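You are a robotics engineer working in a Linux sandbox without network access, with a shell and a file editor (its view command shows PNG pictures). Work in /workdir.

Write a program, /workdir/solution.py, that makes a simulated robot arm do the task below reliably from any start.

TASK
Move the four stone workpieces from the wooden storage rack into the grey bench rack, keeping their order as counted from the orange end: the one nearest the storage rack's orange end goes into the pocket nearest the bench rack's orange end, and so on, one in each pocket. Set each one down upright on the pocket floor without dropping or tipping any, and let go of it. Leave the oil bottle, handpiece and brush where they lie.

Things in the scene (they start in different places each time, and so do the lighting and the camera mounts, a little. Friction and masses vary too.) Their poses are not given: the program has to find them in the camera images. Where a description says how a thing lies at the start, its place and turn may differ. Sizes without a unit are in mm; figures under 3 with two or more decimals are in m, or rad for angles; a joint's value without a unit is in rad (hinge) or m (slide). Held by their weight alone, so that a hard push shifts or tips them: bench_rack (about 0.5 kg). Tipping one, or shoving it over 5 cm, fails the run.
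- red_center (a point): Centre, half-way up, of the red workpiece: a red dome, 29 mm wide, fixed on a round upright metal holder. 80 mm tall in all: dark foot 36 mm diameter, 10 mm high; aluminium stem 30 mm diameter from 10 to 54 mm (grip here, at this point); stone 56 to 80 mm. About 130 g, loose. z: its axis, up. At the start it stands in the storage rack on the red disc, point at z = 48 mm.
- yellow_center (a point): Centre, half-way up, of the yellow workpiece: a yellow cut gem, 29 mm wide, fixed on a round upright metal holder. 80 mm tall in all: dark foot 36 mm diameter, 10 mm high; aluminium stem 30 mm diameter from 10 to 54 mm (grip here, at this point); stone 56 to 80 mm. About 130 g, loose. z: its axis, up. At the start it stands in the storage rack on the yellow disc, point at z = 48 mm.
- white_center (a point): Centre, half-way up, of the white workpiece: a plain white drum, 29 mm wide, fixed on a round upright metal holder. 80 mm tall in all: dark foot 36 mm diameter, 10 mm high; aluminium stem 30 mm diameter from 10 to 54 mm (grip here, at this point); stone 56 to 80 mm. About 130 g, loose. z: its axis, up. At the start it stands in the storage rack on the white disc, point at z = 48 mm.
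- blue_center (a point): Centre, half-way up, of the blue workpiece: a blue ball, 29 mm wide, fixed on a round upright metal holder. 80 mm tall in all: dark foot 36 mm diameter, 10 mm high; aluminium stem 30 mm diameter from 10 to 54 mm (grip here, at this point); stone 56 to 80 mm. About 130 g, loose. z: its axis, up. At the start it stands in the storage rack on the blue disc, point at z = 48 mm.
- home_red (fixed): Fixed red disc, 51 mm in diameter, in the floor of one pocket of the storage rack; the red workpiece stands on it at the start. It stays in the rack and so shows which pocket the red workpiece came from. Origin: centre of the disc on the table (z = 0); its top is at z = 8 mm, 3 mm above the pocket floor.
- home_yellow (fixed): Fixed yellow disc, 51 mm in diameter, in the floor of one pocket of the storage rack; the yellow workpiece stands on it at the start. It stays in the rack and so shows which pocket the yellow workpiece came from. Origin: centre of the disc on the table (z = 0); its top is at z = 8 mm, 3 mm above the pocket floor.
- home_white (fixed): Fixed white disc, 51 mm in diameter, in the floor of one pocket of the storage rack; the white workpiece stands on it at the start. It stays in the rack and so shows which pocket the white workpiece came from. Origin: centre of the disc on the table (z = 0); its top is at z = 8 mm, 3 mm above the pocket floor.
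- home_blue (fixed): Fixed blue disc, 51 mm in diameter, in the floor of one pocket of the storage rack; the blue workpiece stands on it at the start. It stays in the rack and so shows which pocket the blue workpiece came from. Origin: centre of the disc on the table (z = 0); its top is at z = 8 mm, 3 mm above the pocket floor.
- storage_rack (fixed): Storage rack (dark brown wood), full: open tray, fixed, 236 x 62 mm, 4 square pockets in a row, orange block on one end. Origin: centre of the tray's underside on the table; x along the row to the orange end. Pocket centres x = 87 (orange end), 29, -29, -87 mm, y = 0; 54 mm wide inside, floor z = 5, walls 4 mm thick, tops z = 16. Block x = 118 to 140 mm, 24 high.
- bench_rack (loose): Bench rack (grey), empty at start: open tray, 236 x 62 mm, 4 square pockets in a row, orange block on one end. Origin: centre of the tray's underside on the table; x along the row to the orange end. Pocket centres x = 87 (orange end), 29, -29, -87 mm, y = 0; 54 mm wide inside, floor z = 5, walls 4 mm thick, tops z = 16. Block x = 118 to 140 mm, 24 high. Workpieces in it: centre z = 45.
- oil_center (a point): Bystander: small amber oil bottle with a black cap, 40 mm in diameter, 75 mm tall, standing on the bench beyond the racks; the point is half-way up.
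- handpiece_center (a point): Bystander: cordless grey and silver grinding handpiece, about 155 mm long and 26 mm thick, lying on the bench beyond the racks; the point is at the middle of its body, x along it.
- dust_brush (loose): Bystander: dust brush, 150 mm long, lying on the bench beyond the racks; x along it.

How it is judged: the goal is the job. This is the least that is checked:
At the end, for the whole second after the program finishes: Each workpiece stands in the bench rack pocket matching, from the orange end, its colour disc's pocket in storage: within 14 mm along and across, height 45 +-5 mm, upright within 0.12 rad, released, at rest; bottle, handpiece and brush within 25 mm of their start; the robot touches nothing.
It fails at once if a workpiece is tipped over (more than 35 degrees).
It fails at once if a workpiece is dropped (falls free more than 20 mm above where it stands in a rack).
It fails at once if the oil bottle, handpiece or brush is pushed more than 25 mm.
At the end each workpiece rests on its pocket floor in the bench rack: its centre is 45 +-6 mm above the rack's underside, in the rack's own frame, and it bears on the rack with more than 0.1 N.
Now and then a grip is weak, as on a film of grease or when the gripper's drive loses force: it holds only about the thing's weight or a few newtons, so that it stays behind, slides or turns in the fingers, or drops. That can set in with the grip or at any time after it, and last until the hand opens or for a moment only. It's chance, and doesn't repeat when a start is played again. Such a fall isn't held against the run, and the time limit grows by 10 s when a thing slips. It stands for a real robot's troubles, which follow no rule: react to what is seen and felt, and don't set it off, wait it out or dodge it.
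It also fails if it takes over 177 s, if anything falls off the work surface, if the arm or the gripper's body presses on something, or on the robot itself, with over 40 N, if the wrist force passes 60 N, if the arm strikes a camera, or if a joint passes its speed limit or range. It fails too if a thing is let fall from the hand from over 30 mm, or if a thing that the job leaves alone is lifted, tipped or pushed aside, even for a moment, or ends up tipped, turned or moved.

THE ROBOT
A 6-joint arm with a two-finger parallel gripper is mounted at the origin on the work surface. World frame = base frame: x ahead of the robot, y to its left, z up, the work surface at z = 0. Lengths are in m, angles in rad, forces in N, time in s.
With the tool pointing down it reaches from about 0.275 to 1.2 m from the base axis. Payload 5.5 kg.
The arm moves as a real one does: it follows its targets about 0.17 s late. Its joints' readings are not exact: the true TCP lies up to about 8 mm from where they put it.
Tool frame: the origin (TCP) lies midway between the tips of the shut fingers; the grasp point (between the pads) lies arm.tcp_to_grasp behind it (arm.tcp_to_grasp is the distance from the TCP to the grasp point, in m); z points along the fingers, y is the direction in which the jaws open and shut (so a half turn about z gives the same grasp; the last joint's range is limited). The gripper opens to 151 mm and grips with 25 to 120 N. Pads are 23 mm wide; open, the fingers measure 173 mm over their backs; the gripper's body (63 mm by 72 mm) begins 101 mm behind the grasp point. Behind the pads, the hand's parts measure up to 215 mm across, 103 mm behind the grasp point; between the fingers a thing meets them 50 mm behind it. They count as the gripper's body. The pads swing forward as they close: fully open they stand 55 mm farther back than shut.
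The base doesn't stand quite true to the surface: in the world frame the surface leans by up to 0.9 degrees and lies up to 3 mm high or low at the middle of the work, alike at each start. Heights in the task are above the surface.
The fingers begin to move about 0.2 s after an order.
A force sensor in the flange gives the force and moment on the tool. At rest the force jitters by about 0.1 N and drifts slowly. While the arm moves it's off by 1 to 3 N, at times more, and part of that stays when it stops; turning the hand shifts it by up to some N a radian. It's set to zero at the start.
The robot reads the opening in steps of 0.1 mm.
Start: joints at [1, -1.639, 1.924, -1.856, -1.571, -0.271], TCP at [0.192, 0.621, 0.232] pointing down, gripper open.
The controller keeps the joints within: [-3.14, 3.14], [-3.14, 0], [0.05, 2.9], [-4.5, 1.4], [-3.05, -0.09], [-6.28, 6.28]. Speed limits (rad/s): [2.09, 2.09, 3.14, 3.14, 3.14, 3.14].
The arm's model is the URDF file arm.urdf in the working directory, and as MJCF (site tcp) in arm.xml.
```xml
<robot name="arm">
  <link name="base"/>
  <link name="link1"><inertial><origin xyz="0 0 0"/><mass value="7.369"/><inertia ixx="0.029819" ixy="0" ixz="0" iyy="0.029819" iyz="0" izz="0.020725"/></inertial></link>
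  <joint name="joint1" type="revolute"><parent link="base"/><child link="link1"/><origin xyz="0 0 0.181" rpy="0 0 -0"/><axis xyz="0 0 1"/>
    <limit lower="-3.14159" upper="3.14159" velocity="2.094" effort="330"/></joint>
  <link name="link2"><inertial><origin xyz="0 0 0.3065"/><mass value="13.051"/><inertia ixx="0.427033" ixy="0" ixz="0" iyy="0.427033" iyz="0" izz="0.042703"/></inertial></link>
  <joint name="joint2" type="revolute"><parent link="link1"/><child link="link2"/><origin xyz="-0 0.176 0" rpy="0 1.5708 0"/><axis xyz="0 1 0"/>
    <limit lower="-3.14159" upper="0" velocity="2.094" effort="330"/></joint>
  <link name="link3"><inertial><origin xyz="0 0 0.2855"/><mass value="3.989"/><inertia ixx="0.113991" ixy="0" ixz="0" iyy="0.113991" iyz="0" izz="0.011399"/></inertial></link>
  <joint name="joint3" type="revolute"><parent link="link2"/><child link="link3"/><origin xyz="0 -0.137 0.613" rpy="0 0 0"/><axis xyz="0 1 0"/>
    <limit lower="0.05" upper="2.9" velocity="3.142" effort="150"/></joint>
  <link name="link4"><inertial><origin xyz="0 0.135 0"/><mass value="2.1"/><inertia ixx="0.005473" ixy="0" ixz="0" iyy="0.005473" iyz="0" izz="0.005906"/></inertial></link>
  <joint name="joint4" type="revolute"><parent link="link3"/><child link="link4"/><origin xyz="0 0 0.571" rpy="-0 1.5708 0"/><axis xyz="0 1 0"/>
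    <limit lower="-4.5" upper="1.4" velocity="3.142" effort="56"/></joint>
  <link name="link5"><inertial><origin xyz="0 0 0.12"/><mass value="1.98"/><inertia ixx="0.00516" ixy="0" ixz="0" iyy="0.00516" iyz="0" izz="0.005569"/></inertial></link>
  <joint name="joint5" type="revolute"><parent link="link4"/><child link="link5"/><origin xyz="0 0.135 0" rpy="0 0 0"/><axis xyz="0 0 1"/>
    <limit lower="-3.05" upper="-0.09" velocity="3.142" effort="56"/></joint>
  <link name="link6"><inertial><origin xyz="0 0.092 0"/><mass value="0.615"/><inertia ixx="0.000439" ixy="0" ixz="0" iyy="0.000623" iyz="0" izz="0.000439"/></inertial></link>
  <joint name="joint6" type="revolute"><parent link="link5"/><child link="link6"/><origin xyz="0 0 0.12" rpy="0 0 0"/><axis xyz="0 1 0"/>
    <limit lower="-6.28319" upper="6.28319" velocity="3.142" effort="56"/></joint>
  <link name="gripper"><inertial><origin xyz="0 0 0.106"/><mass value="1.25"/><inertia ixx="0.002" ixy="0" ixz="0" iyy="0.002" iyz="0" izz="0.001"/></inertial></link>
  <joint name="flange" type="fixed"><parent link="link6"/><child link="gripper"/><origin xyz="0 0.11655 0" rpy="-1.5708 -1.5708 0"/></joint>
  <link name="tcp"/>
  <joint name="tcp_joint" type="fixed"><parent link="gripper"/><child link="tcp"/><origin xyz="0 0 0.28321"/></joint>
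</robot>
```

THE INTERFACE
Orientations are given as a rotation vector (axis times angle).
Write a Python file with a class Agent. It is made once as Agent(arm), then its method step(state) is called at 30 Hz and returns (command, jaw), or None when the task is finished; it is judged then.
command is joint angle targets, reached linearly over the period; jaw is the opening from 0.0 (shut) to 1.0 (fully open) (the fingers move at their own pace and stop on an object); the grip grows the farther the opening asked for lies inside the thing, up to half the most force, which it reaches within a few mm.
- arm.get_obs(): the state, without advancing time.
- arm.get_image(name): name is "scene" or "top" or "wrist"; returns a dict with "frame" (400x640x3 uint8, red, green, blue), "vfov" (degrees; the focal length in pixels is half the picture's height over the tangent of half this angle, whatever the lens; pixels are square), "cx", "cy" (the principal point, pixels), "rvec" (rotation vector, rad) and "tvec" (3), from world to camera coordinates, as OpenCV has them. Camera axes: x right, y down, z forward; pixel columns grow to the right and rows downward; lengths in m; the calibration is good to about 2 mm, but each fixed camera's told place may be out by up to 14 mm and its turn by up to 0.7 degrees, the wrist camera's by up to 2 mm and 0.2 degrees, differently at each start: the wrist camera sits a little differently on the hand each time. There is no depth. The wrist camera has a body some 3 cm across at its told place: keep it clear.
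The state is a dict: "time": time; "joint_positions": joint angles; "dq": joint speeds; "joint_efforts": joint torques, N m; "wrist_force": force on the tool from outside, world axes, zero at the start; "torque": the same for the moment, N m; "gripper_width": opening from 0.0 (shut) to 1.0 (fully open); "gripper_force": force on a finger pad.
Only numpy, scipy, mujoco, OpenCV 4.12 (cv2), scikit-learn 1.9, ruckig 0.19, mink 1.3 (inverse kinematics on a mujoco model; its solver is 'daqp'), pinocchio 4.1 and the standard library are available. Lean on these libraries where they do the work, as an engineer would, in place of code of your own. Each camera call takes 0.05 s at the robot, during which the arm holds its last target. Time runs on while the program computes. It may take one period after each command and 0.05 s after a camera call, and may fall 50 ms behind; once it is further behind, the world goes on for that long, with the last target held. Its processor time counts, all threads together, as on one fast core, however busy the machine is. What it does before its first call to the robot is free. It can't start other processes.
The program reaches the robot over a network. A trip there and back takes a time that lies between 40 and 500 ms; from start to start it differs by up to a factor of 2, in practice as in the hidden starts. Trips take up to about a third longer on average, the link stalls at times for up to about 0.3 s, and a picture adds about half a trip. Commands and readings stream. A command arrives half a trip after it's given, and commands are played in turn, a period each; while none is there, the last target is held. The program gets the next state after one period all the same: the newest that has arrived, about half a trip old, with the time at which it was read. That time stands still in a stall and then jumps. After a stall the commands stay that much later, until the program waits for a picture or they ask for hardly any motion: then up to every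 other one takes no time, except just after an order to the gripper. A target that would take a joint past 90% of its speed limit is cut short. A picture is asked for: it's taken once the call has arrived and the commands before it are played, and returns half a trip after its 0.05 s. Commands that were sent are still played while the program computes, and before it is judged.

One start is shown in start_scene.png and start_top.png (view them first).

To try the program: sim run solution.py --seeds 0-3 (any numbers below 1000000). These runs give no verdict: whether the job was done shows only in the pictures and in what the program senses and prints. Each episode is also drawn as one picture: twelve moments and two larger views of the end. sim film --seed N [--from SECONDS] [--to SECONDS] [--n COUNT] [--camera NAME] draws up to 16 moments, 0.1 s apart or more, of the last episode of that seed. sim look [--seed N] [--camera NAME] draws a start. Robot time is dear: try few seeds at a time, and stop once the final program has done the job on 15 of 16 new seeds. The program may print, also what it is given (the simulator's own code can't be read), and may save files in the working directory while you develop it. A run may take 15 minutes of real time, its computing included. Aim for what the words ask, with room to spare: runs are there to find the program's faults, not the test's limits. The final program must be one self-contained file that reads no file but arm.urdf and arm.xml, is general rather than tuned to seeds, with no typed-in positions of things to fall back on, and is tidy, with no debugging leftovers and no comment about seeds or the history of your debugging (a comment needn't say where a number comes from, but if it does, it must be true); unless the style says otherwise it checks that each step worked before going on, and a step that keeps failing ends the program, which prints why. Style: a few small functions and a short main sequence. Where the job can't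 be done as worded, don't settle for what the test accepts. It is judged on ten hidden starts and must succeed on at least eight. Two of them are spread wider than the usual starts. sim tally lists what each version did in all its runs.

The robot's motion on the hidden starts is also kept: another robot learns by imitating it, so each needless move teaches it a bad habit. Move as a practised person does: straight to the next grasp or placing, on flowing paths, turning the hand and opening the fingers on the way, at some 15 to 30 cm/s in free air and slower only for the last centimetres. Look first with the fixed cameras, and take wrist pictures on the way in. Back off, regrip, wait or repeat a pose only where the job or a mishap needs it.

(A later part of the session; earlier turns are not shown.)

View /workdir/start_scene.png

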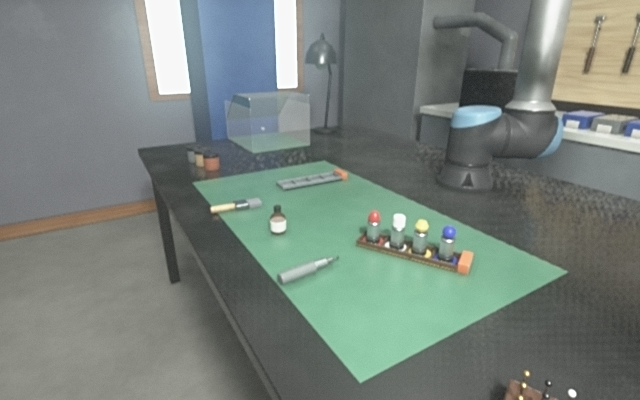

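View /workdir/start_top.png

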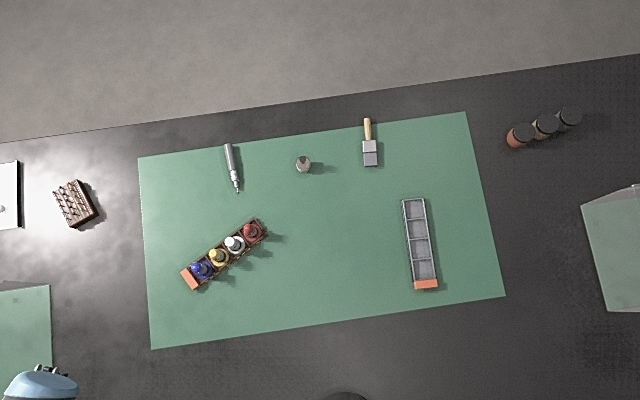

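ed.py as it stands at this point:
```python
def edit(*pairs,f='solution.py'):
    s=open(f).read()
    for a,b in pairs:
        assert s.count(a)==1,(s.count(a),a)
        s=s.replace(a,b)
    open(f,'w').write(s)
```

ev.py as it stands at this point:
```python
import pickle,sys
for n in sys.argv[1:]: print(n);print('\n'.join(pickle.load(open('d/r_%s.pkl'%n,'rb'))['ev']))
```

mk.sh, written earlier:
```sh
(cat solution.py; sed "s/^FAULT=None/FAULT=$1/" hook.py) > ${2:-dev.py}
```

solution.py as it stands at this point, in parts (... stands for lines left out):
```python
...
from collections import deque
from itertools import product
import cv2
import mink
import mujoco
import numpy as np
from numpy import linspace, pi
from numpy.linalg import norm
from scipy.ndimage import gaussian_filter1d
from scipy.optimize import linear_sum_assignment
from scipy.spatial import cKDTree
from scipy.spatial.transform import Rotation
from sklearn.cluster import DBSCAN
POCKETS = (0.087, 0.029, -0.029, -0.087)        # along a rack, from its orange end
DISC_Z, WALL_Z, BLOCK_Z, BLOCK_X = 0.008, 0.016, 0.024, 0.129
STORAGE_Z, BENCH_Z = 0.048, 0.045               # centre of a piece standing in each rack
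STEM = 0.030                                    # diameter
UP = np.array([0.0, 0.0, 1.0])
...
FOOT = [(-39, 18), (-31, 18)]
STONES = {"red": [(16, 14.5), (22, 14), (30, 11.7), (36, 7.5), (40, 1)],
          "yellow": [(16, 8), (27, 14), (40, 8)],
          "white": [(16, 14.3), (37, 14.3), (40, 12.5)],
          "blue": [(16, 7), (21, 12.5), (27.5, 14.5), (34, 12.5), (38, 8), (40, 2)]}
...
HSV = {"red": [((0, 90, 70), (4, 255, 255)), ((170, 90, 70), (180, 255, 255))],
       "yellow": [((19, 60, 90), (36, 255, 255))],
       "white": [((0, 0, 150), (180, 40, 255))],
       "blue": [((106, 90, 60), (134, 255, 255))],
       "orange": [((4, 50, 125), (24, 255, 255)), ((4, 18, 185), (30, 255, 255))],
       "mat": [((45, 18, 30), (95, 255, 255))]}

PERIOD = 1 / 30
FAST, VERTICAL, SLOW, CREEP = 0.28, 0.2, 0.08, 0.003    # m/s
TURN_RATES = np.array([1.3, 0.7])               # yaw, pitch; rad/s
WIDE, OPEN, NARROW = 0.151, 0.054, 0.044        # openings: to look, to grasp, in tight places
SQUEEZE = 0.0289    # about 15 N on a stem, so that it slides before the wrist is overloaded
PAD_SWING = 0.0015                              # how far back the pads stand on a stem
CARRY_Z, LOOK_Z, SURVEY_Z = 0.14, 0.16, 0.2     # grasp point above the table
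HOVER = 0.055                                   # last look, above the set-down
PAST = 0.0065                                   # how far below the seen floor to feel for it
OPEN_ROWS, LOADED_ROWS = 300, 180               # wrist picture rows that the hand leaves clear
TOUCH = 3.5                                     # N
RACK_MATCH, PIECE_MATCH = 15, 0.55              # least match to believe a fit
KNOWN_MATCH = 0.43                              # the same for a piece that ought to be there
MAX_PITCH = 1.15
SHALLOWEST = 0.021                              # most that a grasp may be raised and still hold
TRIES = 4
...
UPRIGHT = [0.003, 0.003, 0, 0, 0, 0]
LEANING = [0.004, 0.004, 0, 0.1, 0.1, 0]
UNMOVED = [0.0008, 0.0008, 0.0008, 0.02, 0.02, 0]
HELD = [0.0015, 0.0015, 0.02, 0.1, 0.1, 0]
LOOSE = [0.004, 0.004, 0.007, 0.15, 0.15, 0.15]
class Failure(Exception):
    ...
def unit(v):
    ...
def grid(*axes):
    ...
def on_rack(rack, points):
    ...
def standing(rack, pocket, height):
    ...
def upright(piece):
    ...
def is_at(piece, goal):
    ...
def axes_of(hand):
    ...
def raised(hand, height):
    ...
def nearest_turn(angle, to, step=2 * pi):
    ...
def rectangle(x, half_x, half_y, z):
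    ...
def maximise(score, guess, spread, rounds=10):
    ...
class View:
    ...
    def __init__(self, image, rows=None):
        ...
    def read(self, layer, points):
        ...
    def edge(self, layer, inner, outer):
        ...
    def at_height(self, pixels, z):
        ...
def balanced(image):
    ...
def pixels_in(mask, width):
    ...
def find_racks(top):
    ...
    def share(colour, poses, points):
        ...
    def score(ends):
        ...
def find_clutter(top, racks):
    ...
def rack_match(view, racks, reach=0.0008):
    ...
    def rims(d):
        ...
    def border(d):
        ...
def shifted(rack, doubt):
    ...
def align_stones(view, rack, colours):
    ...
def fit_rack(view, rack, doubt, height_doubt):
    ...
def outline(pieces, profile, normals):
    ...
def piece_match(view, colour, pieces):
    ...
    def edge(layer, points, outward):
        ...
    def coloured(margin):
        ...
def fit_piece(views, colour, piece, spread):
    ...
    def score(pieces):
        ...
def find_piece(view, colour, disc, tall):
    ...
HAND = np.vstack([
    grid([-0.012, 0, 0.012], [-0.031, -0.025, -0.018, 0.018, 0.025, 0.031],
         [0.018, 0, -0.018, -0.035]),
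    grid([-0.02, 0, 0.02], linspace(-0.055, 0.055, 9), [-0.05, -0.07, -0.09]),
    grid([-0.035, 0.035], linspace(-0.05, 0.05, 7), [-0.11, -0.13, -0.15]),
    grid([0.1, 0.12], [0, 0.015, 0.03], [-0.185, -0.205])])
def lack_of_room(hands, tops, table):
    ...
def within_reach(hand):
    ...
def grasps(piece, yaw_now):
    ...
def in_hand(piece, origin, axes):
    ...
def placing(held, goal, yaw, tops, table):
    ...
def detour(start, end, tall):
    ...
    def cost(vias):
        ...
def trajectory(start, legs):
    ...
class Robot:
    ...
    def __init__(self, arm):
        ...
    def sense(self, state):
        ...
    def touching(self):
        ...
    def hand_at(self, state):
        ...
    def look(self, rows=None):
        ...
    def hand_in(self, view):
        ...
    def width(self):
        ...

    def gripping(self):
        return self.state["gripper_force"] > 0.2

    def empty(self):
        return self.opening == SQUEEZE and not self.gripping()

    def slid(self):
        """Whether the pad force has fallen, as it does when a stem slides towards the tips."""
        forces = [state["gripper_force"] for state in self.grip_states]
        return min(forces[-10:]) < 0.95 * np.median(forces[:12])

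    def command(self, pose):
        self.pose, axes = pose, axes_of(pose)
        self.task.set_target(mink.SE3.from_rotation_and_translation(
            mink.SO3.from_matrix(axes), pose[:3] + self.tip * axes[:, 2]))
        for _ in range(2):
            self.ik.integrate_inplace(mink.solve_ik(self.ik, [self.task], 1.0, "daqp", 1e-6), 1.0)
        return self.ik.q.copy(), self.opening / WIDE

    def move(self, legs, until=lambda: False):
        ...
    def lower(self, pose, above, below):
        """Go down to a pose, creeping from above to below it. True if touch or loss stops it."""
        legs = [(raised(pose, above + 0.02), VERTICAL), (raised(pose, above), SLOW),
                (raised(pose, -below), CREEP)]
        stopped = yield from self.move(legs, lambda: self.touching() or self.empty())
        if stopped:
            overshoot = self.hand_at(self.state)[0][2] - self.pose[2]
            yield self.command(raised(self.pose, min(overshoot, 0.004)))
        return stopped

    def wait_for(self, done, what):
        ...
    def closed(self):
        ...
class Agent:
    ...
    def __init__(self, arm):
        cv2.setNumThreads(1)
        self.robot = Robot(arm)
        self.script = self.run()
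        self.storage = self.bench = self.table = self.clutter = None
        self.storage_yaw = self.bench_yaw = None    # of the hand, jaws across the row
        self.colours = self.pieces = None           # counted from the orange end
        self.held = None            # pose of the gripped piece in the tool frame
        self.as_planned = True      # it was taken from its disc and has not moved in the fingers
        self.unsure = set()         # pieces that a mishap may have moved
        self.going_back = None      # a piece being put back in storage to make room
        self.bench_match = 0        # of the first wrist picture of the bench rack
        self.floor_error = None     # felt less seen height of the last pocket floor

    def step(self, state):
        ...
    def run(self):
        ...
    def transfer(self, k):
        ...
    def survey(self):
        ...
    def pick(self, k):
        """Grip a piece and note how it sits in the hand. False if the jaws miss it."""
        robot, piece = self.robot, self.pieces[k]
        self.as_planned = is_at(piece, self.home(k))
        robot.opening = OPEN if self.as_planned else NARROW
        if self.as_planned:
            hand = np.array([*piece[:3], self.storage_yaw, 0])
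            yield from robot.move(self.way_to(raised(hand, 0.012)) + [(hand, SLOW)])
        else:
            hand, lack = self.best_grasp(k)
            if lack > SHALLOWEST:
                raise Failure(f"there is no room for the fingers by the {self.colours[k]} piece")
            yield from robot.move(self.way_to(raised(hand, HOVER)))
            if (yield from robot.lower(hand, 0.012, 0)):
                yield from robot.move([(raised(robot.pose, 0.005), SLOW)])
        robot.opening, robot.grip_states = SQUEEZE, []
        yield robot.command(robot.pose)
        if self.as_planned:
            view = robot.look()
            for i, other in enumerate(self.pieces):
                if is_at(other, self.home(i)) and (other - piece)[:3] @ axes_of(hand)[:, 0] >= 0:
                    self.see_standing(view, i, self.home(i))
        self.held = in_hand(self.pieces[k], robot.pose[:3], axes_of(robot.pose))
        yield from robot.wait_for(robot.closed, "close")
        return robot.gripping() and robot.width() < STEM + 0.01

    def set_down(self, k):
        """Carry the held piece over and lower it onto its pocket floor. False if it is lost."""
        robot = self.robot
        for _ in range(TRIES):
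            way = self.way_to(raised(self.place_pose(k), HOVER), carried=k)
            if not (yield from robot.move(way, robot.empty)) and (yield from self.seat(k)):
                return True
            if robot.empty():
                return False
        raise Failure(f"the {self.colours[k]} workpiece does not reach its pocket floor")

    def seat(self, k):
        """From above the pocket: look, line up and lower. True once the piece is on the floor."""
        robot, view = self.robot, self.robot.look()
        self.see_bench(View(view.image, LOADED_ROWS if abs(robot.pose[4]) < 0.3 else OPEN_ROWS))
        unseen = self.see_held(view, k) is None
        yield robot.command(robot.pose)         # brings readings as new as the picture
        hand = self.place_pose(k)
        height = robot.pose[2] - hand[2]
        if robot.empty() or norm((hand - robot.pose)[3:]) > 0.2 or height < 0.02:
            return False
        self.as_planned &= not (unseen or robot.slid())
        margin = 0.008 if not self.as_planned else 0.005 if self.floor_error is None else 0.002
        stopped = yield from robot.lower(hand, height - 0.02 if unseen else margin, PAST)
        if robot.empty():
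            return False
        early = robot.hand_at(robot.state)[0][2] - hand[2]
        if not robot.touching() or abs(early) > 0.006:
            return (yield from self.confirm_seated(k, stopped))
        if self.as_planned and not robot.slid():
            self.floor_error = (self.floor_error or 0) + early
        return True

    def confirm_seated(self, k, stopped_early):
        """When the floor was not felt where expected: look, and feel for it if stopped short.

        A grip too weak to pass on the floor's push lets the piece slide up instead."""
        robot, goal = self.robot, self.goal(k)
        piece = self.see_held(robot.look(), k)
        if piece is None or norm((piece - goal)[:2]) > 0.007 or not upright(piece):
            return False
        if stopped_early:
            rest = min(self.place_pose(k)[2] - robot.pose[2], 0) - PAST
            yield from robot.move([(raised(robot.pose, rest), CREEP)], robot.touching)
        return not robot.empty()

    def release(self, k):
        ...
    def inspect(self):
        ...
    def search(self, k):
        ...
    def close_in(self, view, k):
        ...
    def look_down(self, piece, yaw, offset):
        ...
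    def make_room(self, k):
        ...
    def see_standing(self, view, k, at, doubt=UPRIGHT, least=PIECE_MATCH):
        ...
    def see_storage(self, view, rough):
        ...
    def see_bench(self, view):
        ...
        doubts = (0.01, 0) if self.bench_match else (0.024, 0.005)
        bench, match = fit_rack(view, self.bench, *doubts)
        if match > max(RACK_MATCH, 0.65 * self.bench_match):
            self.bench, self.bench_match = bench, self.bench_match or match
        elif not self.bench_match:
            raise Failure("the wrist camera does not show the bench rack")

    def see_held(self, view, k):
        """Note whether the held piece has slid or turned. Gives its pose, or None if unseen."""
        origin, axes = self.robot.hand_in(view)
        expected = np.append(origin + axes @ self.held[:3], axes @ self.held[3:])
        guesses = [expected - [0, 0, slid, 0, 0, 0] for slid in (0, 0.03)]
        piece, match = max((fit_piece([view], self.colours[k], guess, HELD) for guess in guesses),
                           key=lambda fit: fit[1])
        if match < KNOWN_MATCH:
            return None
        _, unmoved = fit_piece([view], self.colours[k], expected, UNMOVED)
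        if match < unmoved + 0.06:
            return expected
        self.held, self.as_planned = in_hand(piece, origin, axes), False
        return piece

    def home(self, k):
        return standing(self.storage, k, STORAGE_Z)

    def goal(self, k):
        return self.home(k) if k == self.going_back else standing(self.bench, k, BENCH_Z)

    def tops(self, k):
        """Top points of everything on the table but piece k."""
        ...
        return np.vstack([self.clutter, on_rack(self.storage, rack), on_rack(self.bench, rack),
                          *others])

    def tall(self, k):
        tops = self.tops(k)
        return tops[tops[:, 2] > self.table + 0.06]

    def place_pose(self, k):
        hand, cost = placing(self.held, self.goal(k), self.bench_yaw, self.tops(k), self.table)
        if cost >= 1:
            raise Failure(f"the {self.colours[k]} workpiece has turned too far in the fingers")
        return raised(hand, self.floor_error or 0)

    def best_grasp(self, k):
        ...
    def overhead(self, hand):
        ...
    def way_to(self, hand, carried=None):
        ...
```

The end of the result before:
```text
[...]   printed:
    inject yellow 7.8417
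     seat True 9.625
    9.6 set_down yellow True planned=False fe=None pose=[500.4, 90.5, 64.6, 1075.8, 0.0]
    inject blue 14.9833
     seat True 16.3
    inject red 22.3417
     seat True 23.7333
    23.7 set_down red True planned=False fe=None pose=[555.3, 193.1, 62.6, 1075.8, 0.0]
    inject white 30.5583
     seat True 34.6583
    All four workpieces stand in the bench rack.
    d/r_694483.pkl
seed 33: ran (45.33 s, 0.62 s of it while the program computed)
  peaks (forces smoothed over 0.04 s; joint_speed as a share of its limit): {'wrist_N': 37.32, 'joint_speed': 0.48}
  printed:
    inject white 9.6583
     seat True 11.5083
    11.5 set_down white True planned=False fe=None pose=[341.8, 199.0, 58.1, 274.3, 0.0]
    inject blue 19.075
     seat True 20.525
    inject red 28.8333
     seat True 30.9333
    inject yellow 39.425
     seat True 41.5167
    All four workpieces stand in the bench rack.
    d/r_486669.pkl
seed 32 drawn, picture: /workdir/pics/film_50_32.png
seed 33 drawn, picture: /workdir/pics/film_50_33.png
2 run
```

```bash
cd /workdir; md5sum solution.py; sim run solution.py --seeds 100-107; sim run solution.py --seeds 108-115
```

```text
f64bf630289588b250990a1d99a7ece1  solution.py
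seed 100: ran (42.21 s, 0.64 s of it while the program computed)
  peaks (forces smoothed over 0.04 s; joint_speed as a share of its limit): {'wrist_N': 16.22, 'joint_speed': 0.31}
  printed:
    All four workpieces stand in the bench rack.
seed 101: ran (48.03 s, 0.57 s of it while the program computed)
  peaks (forces smoothed over 0.04 s; joint_speed as a share of its limit): {'wrist_N': 9.66, 'joint_speed': 0.52}
  printed:
    All four workpieces stand in the bench rack.
seed 102: ran (42.58 s, 0.61 s of it while the program computed)
  peaks (forces smoothed over 0.04 s; joint_speed as a share of its limit): {'wrist_N': 13.64, 'joint_speed': 0.28}
  printed:
    All four workpieces stand in the bench rack.
seed 103: ran (38.72 s, 0.47 s of it while the program computed)
  peaks (forces smoothed over 0.04 s; joint_speed as a share of its limit): {'wrist_N': 11.54, 'joint_speed': 0.54}
  printed:
    All four workpieces stand in the bench rack.
seed 104: ran (43.24 s, 0.56 s of it while the program computed)
  peaks (forces smoothed over 0.04 s; joint_speed as a share of its limit): {'wrist_N': 15.27, 'joint_speed': 0.31}
  printed:
    All four workpieces stand in the bench rack.
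seed 105: ran (47.66 s, 0.53 s of it while the program computed)
  peaks (forces smoothed over 0.04 s; joint_speed as a share of its limit): {'wrist_N': 24.0, 'joint_speed': 0.38}
  printed:
    All four workpieces stand in the bench rack.
seed 106: ran (42.07 s, 0.62 s of it while the program computed)
  peaks (forces smoothed over 0.04 s; joint_speed as a share of its limit): {'wrist_N': 15.56, 'joint_speed': 0.31}
  printed:
    All four workpieces stand in the bench rack.
seed 107: ran (41.52 s, 0.62 s of it while the program computed)
  peaks (forces smoothed over 0.04 s; joint_speed as a share of its limit): {'wrist_N': 15.77, 'joint_speed': 0.35}
  printed:
    All four workpieces stand in the bench rack.
seed 100 drawn, picture: /workdir/pics/film_58_100.png
seed 101 drawn, picture: /workdir/pics/film_58_101.png
seed 102 drawn, picture: /workdir/pics/film_58_102.png
seed 103 drawn, picture: /workdir/pics/film_58_103.png
seed 104 drawn, picture: /workdir/pics/film_58_104.png
seed 105 drawn, picture: /workdir/pics/film_58_105.png
seed 106 drawn, picture: /workdir/pics/film_58_106.png
seed 107 drawn, picture: /workdir/pics/film_58_107.png
8 run
seed 108: ran (45.58 s, 0.57 s of it while the program computed)
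  peaks (forces smoothed over 0.04 s; joint_speed as a share of its limit): {'wrist_N': 16.73, 'joint_speed': 0.38}
  printed:
    All four workpieces stand in the bench rack.
seed 109: ran (47.52 s, 0.53 s of it while the program computed)
  peaks (forces smoothed over 0.04 s; joint_speed as a share of its limit): {'wrist_N': 16.4, 'joint_speed': 0.38}
  printed:
    All four workpieces stand in the bench rack.
seed 110: ran (47.7 s, 0.67 s of it while the program computed)
  peaks (forces smoothed over 0.04 s; joint_speed as a share of its limit): {'wrist_N': 14.63, 'joint_speed': 0.41}
  printed:
    All four workpieces stand in the bench rack.
seed 111: stopped at 42.97 s: the force at the wrist passed 60 N (42.97 s, 0.73 s of it while the program computed)
  peaks (forces smoothed over 0.04 s; joint_speed as a share of its limit): {'wrist_N': 61.42, 'joint_speed': 0.26}
seed 112: ran (41.96 s, 0.6 s of it while the program computed)
  peaks (forces smoothed over 0.04 s; joint_speed as a share of its limit): {'wrist_N': 20.65, 'joint_speed': 0.59}
  printed:
    All four workpieces stand in the bench rack.
seed 113: ran (38.69 s, 0.55 s of it while the program computed)
  peaks (forces smoothed over 0.04 s; joint_speed as a share of its limit): {'wrist_N': 13.57, 'joint_speed': 0.27}
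  printed:
    All four workpieces stand in the bench rack.
seed 114: ran (42.56 s, 0.53 s of it while the program computed)
  peaks (forces smoothed over 0.04 s; joint_speed as a share of its limit): {'wrist_N': 16.43, 'joint_speed': 0.57}
  printed:
    All four workpieces stand in the bench rack.
seed 115: ran (48.48 s, 0.56 s of it while the program computed)
  peaks (forces smoothed over 0.04 s; joint_speed as a share of its limit): {'wrist_N': 29.14, 'joint_speed': 0.43}
  printed:
    All four workpieces stand in the bench rack.
seed 108 drawn, picture: /workdir/pics/film_66_108.png
seed 109 drawn, picture: /workdir/pics/film_66_109.png
seed 110 drawn, picture: /workdir/pics/film_66_110.png
seed 111 drawn, picture: /workdir/pics/film_66_111.png
seed 112 drawn, picture: /workdir/pics/film_66_112.png
seed 113 drawn, picture: /workdir/pics/film_66_113.png
seed 114 drawn, picture: /workdir/pics/film_66_114.png
seed 115 drawn, picture: /workdir/pics/film_66_115.png
8 run
```

```bash
cd /workdir; sim film --seed 111 --from 39.5 --to 42.97 --n 16 --camera wrist; python -c "
import cv2,glob,numpy as np
T=[]
for s in range(100,116):
    g=cv2.imread(glob.glob(f'pics/film_*_{s}.png')[0])[675:];a=np.hstack([g[:,200:370],g[:,720:1090]]).copy();cv2.putText(a,str(s),(175,20),0,.7,(0,255,255),2);T.append(a[:400])
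cv2.imwrite('m.png',np.vstack([np.hstack(T[k:k+4]) for k in range(0,16,4)]))"
```

View /workdir/pics/film_66_111.png

View /workdir/m.png

```text
picture: /workdir/pics/part_5_111.png
```

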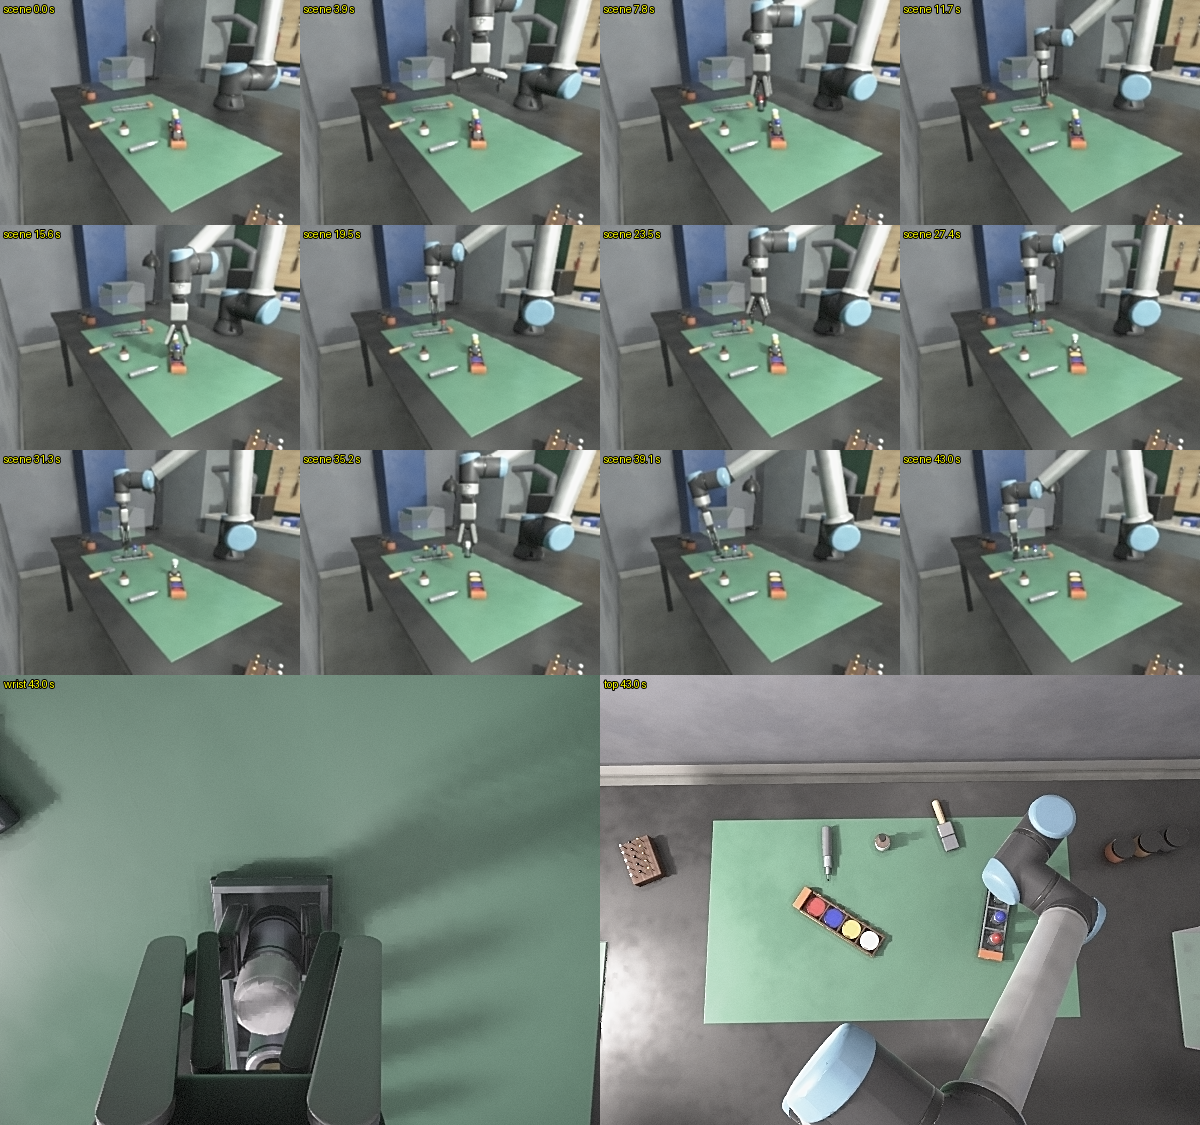

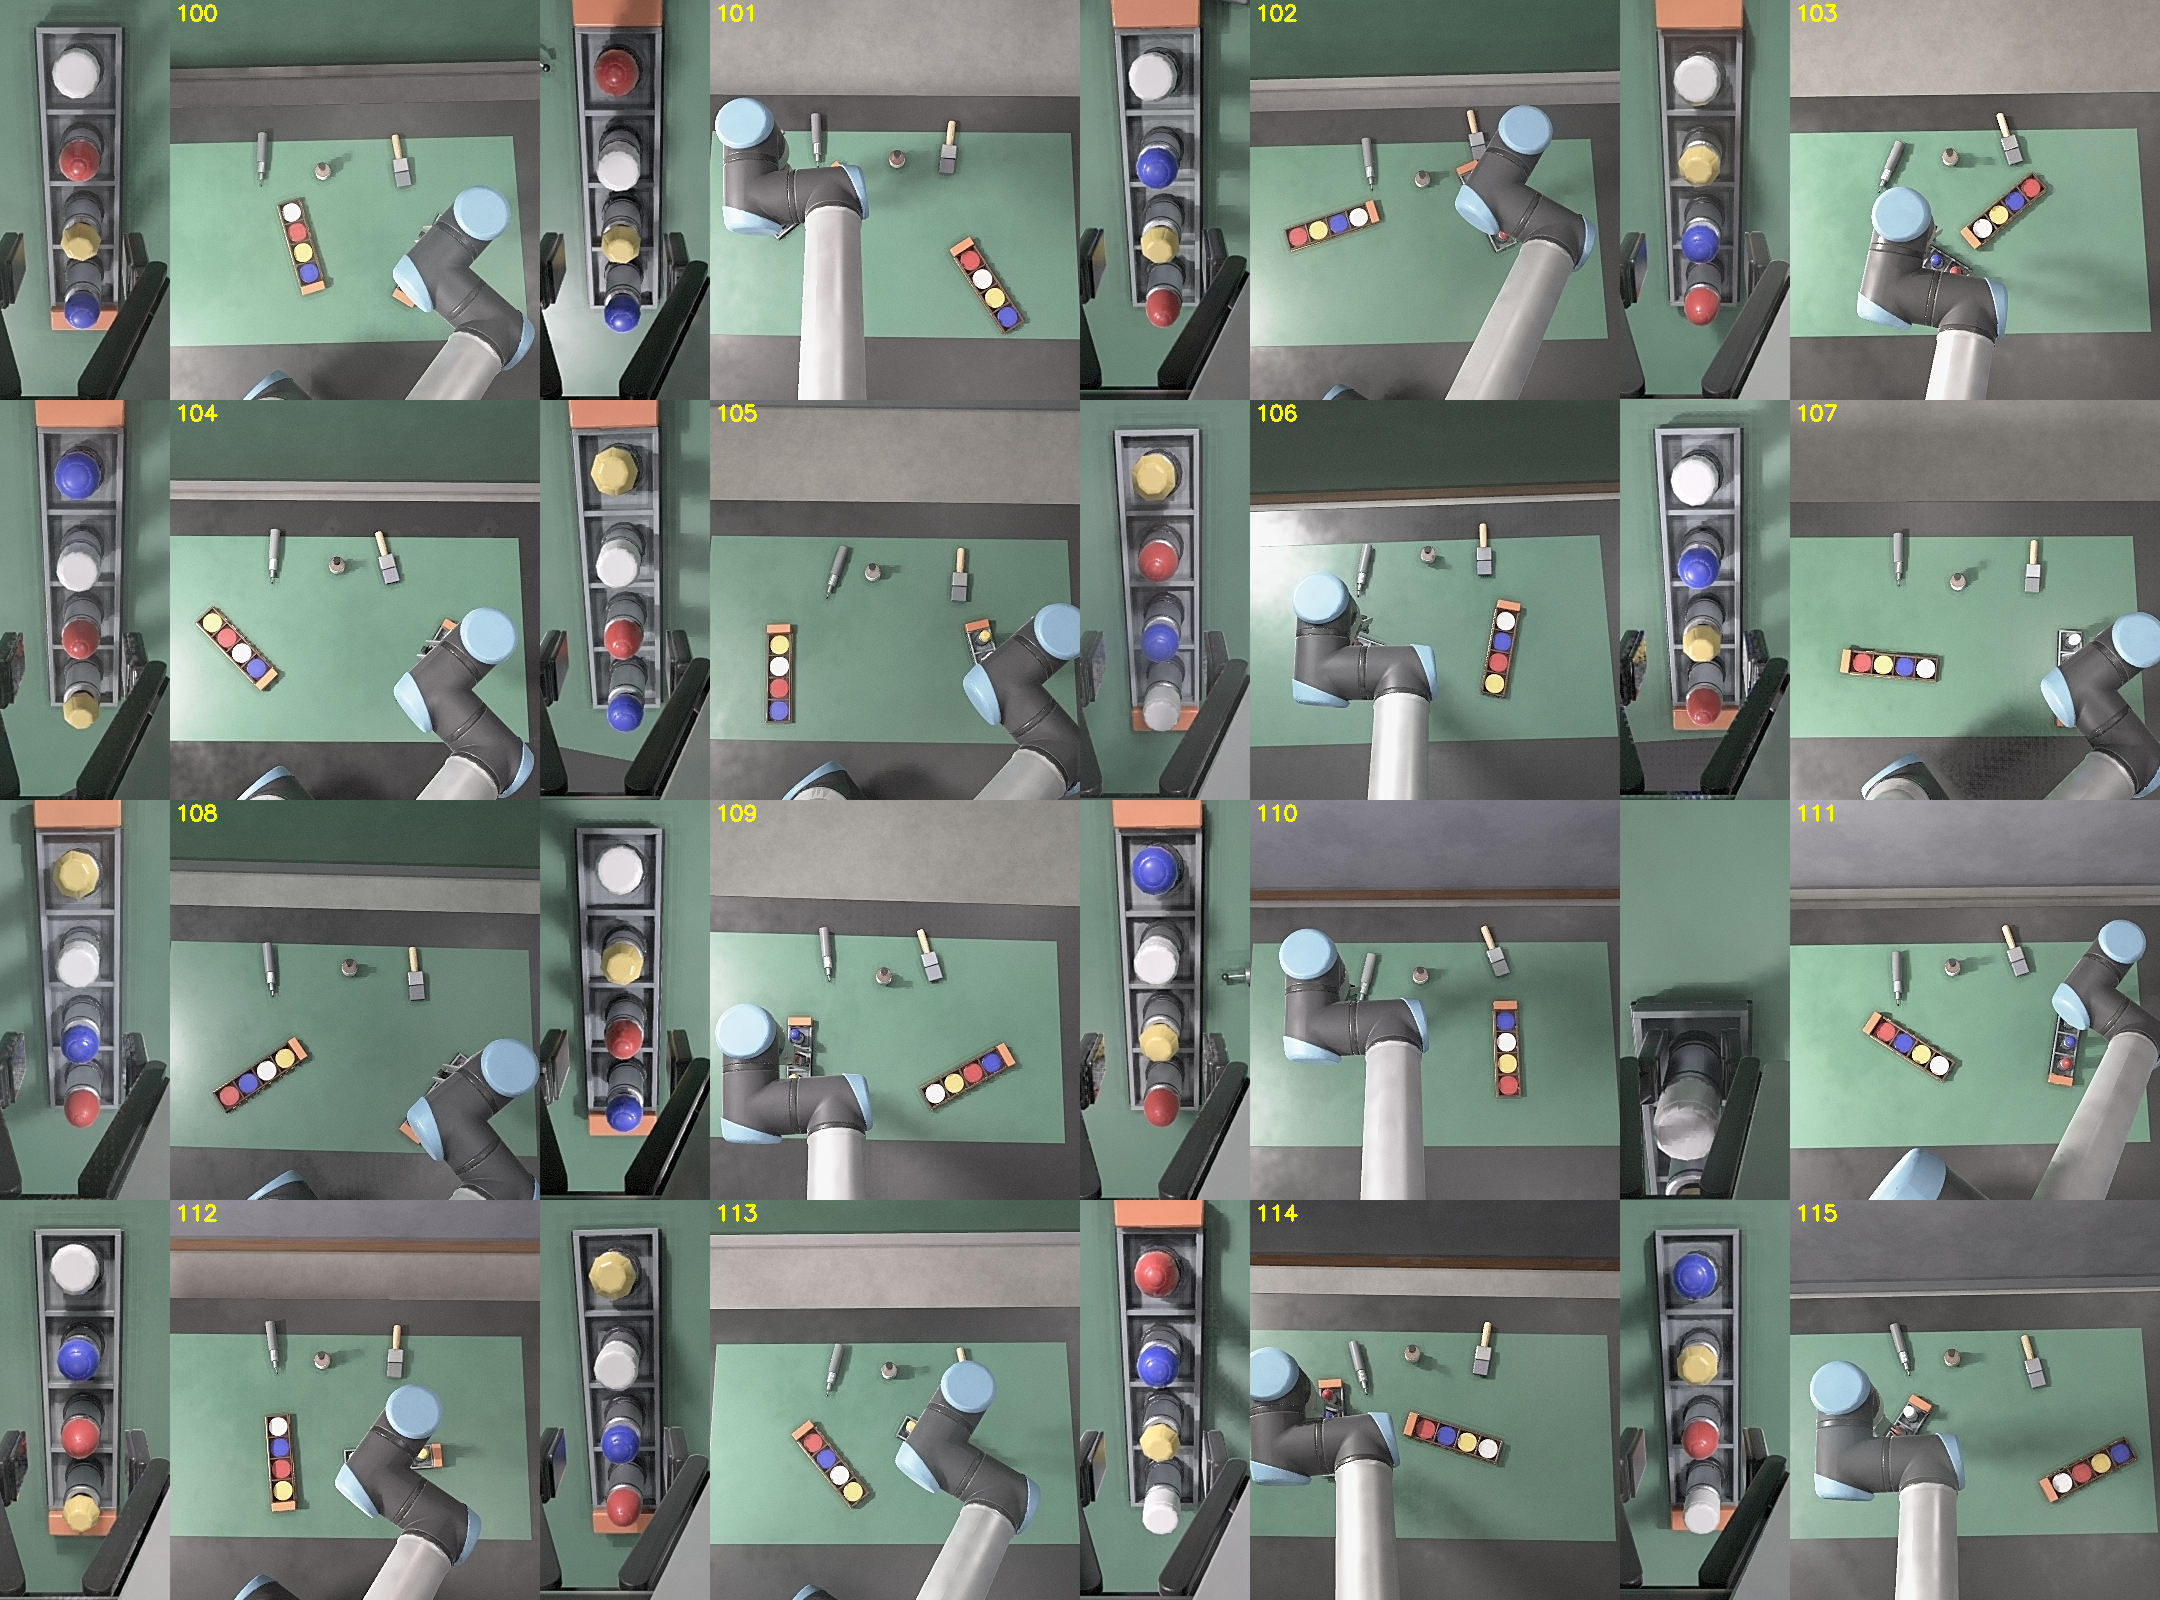

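```bash
cd /workdir; sim film --seed 111 --from 35.5 --to 42.9 --n 12 --camera wrist; cp pics/part_6_111.png m.png
```

View /workdir/m.png

```text
picture: /workdir/pics/part_6_111.png
```

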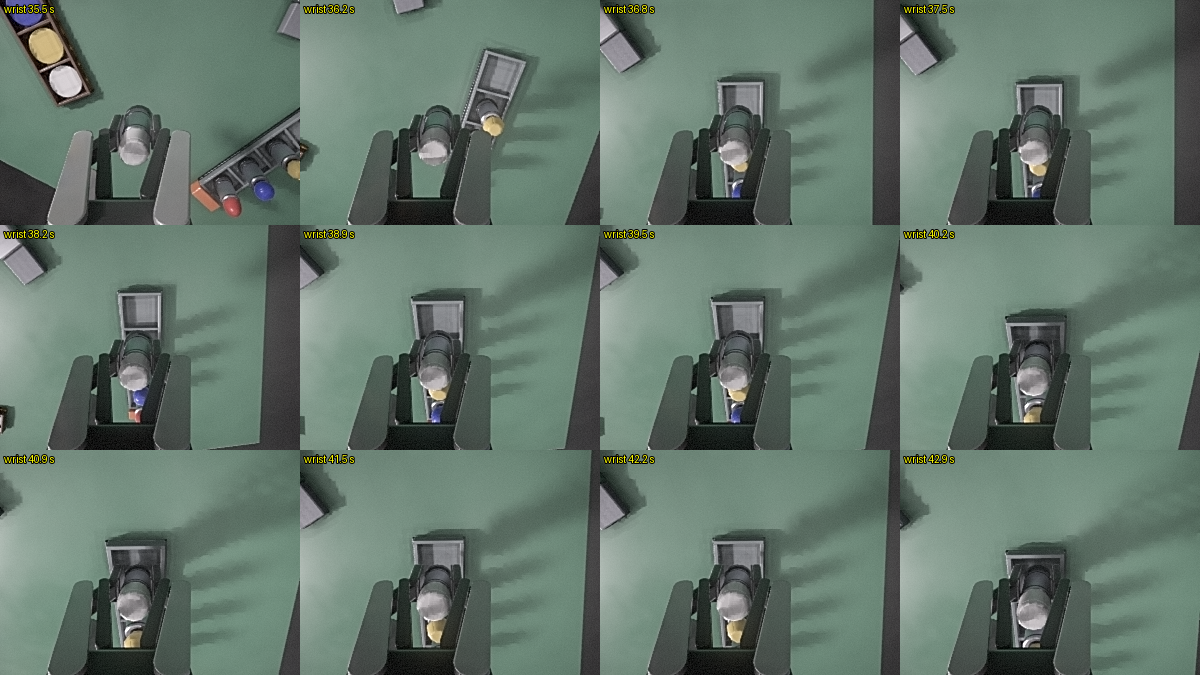

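```bash
cd /workdir; python - <<'E'
from ed import edit
s=open('solution.py').read()
def between(a,b): return s[s.index(a):s.index(b)]
edit((between('    def slid(self)','    def command'),'''    def slide(self):
        """How far a stem may have slid towards the tips, going by the fall in pad force."""
        forces = [state["gripper_force"] for state in self.grip_states]
        fall = np.median(forces[:12]) - min(forces[-10:])
        return fall / FORCE_PER_SLIDE if fall > 0.7 else 0

'''),
('''PAD_SWING =''','''FORCE_PER_SLIDE = 270                           # pad force lost as a stem slides out, N/m
PAD_SWING ='''),
('''        legs = [(raised(pose, above + 0.02), VERTICAL), (raised(pose, above), SLOW),
                (raised(pose, -below), CREEP)]''','''        heights = np.minimum([above + 0.02, above, -below], self.pose[2] - pose[2])
        legs = [(raised(pose, h), speed) for h, speed in zip(heights, (VERTICAL, SLOW, CREEP))]'''),
('''        self.held = None            # pose of the gripped piece in the tool frame
        self.as_planned = True      # it was taken from its disc and has not moved in the fingers
''','''        self.gripped = self.held = None             # piece in the tool frame: at first, and now
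        self.from_disc = True       # the piece in hand stood on its disc, rather than astray
'''),
('self.held = in_hand(self.pieces[k]','self.gripped = self.held = in_hand(self.pieces[k]'),
('raised(self.place_pose(k), HOVER)','raised(self.place_pose(k, self.held), HOVER)'),
(between('        unseen = self.see_held','    def confirm_seated'),'''        yield robot.command(robot.pose)         # brings readings as new as the picture
        if robot.empty():
            return False
        self.see_held(view, k)
        hand = self.place_pose(k, self.held)
        if norm((hand - robot.pose)[3:]) > 0.2 or robot.pose[2] - hand[2] < 0.02:
            return False
        margin = self.height_doubt(k, hand)
        stopped = yield from robot.lower(hand, margin, PAST)
        if robot.empty():
            return False
        early = robot.hand_at(robot.state)[0][2] - hand[2]
        if not robot.touching() or early > max(margin, 0.006):
            return (yield from self.confirm_seated(k, stopped))
        if self.steady():
            self.floor_error = (self.floor_error or 0) + early
        return True

    def steady(self):
        """Whether the piece came from its disc and has been neither felt nor seen to move."""
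        return self.from_disc and self.held is self.gripped and not self.robot.slide()

    def height_doubt(self, k, hand):
        """How far above the set-down pose the foot might already meet the floor."""
        if self.steady():
            return 0.005 if self.floor_error is None else 0.002
        felt = self.place_pose(k, self.gripped)[2] + self.robot.slide()
        return max(felt - hand[2], 0) + 0.007

'''),
('if piece is None or norm(','if norm('),
('min(self.place_pose(k)[2]','min(self.place_pose(k, self.held)[2]'),
('''    def place_pose(self, k):
        hand, cost = placing(self.held,''','''    def place_pose(self, k, held):
        hand, cost = placing(held,'''),
(between('    def see_held','    def home'),'''    def see_held(self, view, k):
        """Note whether the held piece has slid or turned. Gives its pose.

        The hand's shadow can mislead the fit, so a grip that feels steady is readily believed."""
        origin, axes = self.robot.hand_in(view)
        colour, self.held = self.colours[k], self.gripped
        expected = np.append(origin + axes @ self.held[:3], axes @ self.held[3:])
        _, unmoved = fit_piece([view], colour, expected, UNMOVED)
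        if self.steady() and unmoved > 0.3:
            return expected
        piece, match = max((fit_piece([view], colour, expected - [0, 0, slide, 0, 0, 0], HELD)
                            for slide in (0, self.robot.slide())), key=lambda fit: fit[1])
        if match < max(unmoved + 0.06, PIECE_MATCH) or piece[2] > expected[2] + 0.01:
            return expected
        self.held = in_hand(piece, origin, axes)
        return piece

'''))
E
sed -i 's/as_planned/from_disc/g' solution.py hook.py; awk 'length>100' solution.py
sh mk.sh None; sim run dev.py --seeds 111 | tee o.txt; python ev.py $(sed -n 's/.*d\/r_\(.*\).pkl/\1/p' o.txt) | grep -E "'M'|'H'|set_down"
sh mk.sh "(4,(0.3,2.4),[2,3],2)" inject.py; sim run inject.py --seeds 111 | tee o.txt; python ev.py $(sed -n 's/.*d\/r_\(.*\).pkl/\1/p' o.txt) | grep -E "'M'|'H'|set_down"
cat solution.py hook.py late.py > inject.py; sim run inject.py --seeds 34; sh mk.sh "(1,(0.45,2.0),[20],5)" inject.py; sim run inject.py --seeds 35-37
```

```text
seed 111: ran (42.22 s, 0.28 s of it while the program computed)
  peaks (forces smoothed over 0.04 s; joint_speed as a share of its limit): {'wrist_N': 17.19, 'joint_speed': 0.26}
  printed:
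    All four workpieces stand in the bench rack.
    d/r_834534.pkl
seed 111 drawn, picture: /workdir/pics/film_67_111.png
1 run
9.5 im4 fit_piece ('red', 'M', [-1.1, -0.6, 0.1, -2.7, 14.0, -0.1], 0.65)
11.5 set_down red True planned=True fe=2.5 pose=[492.8, -276.8, 50.4, -203.6, 0.0]
19.2 im6 fit_piece ('blue', 'M', [-1.3, -0.3, 0.2, -6.5, 2.9, -0.0], 0.68)
20.7 set_down blue True planned=True fe=3.8 pose=[550.4, -288.2, 51.7, -203.6, 0.0]
28.2 im8 fit_piece ('yellow', 'M', [-0.7, -0.3, 0.1, 2.1, 1.8, -0.0], 0.72)
29.6 set_down yellow True planned=True fe=5.1 pose=[608.6, -299.1, 53.0, -203.6, 0.0]
37.0 im10 fit_piece ('white', 'M', [-1.1, -0.1, -0.1, 0.3, 3.4, -0.0], 0.55)
38.4 set_down white True planned=True fe=6.4 pose=[667.2, -310.2, 54.2, -203.6, 0.0]
seed 111: ran (80.7 s, 3.86 s of it while the program computed)
  peaks (forces smoothed over 0.04 s; joint_speed as a share of its limit): {'wrist_N': 12.47, 'joint_speed': 0.43}
  printed:
    inject red at 6.1 + 1.97 3
    inject blue at 19.0 + 0.33 2
    inject yellow at 30.1 + 1.33 2
    inject white at 40.1 + 2.03 3
    The white workpiece is not in the hand; looking for it.
    74.3 set_down white True planned=False fe=None pose=[665.5, -302.4, 50.8, -1774.4, -1150.0]
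    All four workpieces stand in the bench rack.
    d/r_329237.pkl
seed 111 drawn, picture: /workdir/pics/film_68_111.png
1 run
10.1 im4 fit_piece ('red', 'M', [-0.7, -1.0, 0.3, 37.5, 21.6, -0.9], 0.08)
10.1 im4 fit_piece ('red', 'H', [-1.0, -0.5, -30.4, -16.8, 32.2, -0.6], 0.58)
10.1 im4 fit_piece ('red', 'H', [-1.4, -0.3, 3.2, -21.6, 30.4, -0.7], 0.59)
14.7 set_down red True planned=True fe=None pose=[495.2, -277.1, 78.8, -203.6, 27.4]
22.9 im6 fit_piece ('blue', 'M', [1.8, -0.4, -1.1, -3.3, -2.9, -0.0], 0.56)
22.9 im6 fit_piece ('blue', 'H', [-2.6, -0.3, -12.2, -17.2, 16.5, -0.3], 0.66)
22.9 im6 fit_piece ('blue', 'H', [-2.7, -0.3, -2.6, -17.2, 16.5, -0.3], 0.66)
25.9 set_down blue True planned=True fe=None pose=[553.2, -288.7, 61.4, -203.6, 20.1]
33.9 im8 fit_piece ('yellow', 'M', [2.3, -0.7, -1.1, 1.8, -21.1, -0.2], 0.6)
33.9 im8 fit_piece ('yellow', 'H', [-1.6, -0.4, -10.8, -13.4, 10.2, -0.1], 0.69)
33.9 im8 fit_piece ('yellow', 'H', [-2.1, -0.2, -2.5, -18.2, 12.2, -0.2], 0.69)
36.0 set_down yellow True planned=True fe=None pose=[609.8, -299.6, 62.2, -203.6, 15.2]
42.7 set_down white False planned=True fe=None pose=[667.2, -310.4, 102.5, -203.6, 0.0]
72.8 im17 fit_piece ('white', 'M', [-0.1, -0.1, 0.0, 26.5, 3.0, 0.6], 0.58)
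72.8 im17 fit_piece ('white', 'H', [0.1, -0.8, -0.2, 54.8, 39.5, 3.7], 0.62)
72.8 im17 fit_piece ('white', 'H', [0.1, -0.8, -0.2, 54.8, 39.5, 3.7], 0.62)
74.3 set_down white True planned=False fe=None pose=[665.5, -302.4, 50.8, -1774.4, -1150.0]
seed 34: ran (39.61 s, 0.22 s of it while the program computed)
  peaks (forces smoothed over 0.04 s; joint_speed as a share of its limit): {'wrist_N': 33.05, 'joint_speed': 0.35}
  printed:
    inject blue 8.1667
     seat False 9.4333
    The blue workpiece is not in the hand; looking for it.
    inject white 16.0667
     seat True 17.65
    inject red 24.3167
     seat True 26.0417
    inject yellow 32.2917
     seat True 35.8667
    All four workpieces stand in the bench rack.
    d/r_820476.pkl
seed 34 drawn, picture: /workdir/pics/film_69_34.png
1 run
seed 35: ran (63.69 s, 1.28 s of it while the program computed)
  peaks (forces smoothed over 0.04 s; joint_speed as a share of its limit): {'wrist_N': 12.41, 'joint_speed': 0.45}
  printed:
    inject blue at 35.0 + 1.0 20
    The blue workpiece is not in the hand; looking for it.
    59.0 set_down blue True planned=False fe=0.7 pose=[336.1, 197.4, 43.6, 2586.6, 667.6]
    All four workpieces stand in the bench rack.
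    d/r_557070.pkl
seed 36: ran (89.35 s, 4.55 s of it while the program computed)
  peaks (forces smoothed over 0.04 s; joint_speed as a share of its limit): {'wrist_N': 22.58, 'joint_speed': 0.51}
  printed:
    inject white at 15.4 + 0.53 20
    The white workpiece is not in the hand; looking for it.
    53.6 set_down white True planned=False fe=-0.8 pose=[613.2, -125.0, 52.6, 783.5, 967.0]
    85.6 set_down white True planned=False fe=-2.0 pose=[614.2, -124.4, 40.5, 2354.3, -17.8]
    All four workpieces stand in the bench rack.
    d/r_238880.pkl
seed 37: ran (63.05 s, 1.32 s of it while the program computed)
  peaks (forces smoothed over 0.04 s; joint_speed as a share of its limit): {'wrist_N': 13.64, 'joint_speed': 0.5}
  printed:
    inject blue at 23.7 + 1.37 20
    The blue workpiece is not in the hand; looking for it.
    47.9 set_down blue True planned=False fe=4.1 pose=[670.6, 252.2, 52.8, 421.4, 600.2]
    All four workpieces stand in the bench rack.
    d/r_711198.pkl
seed 35 drawn, picture: /workdir/pics/film_72_35.png
seed 36 drawn, picture: /workdir/pics/film_72_36.png
seed 37 drawn, picture: /workdir/pics/film_72_37.png
3 run
```

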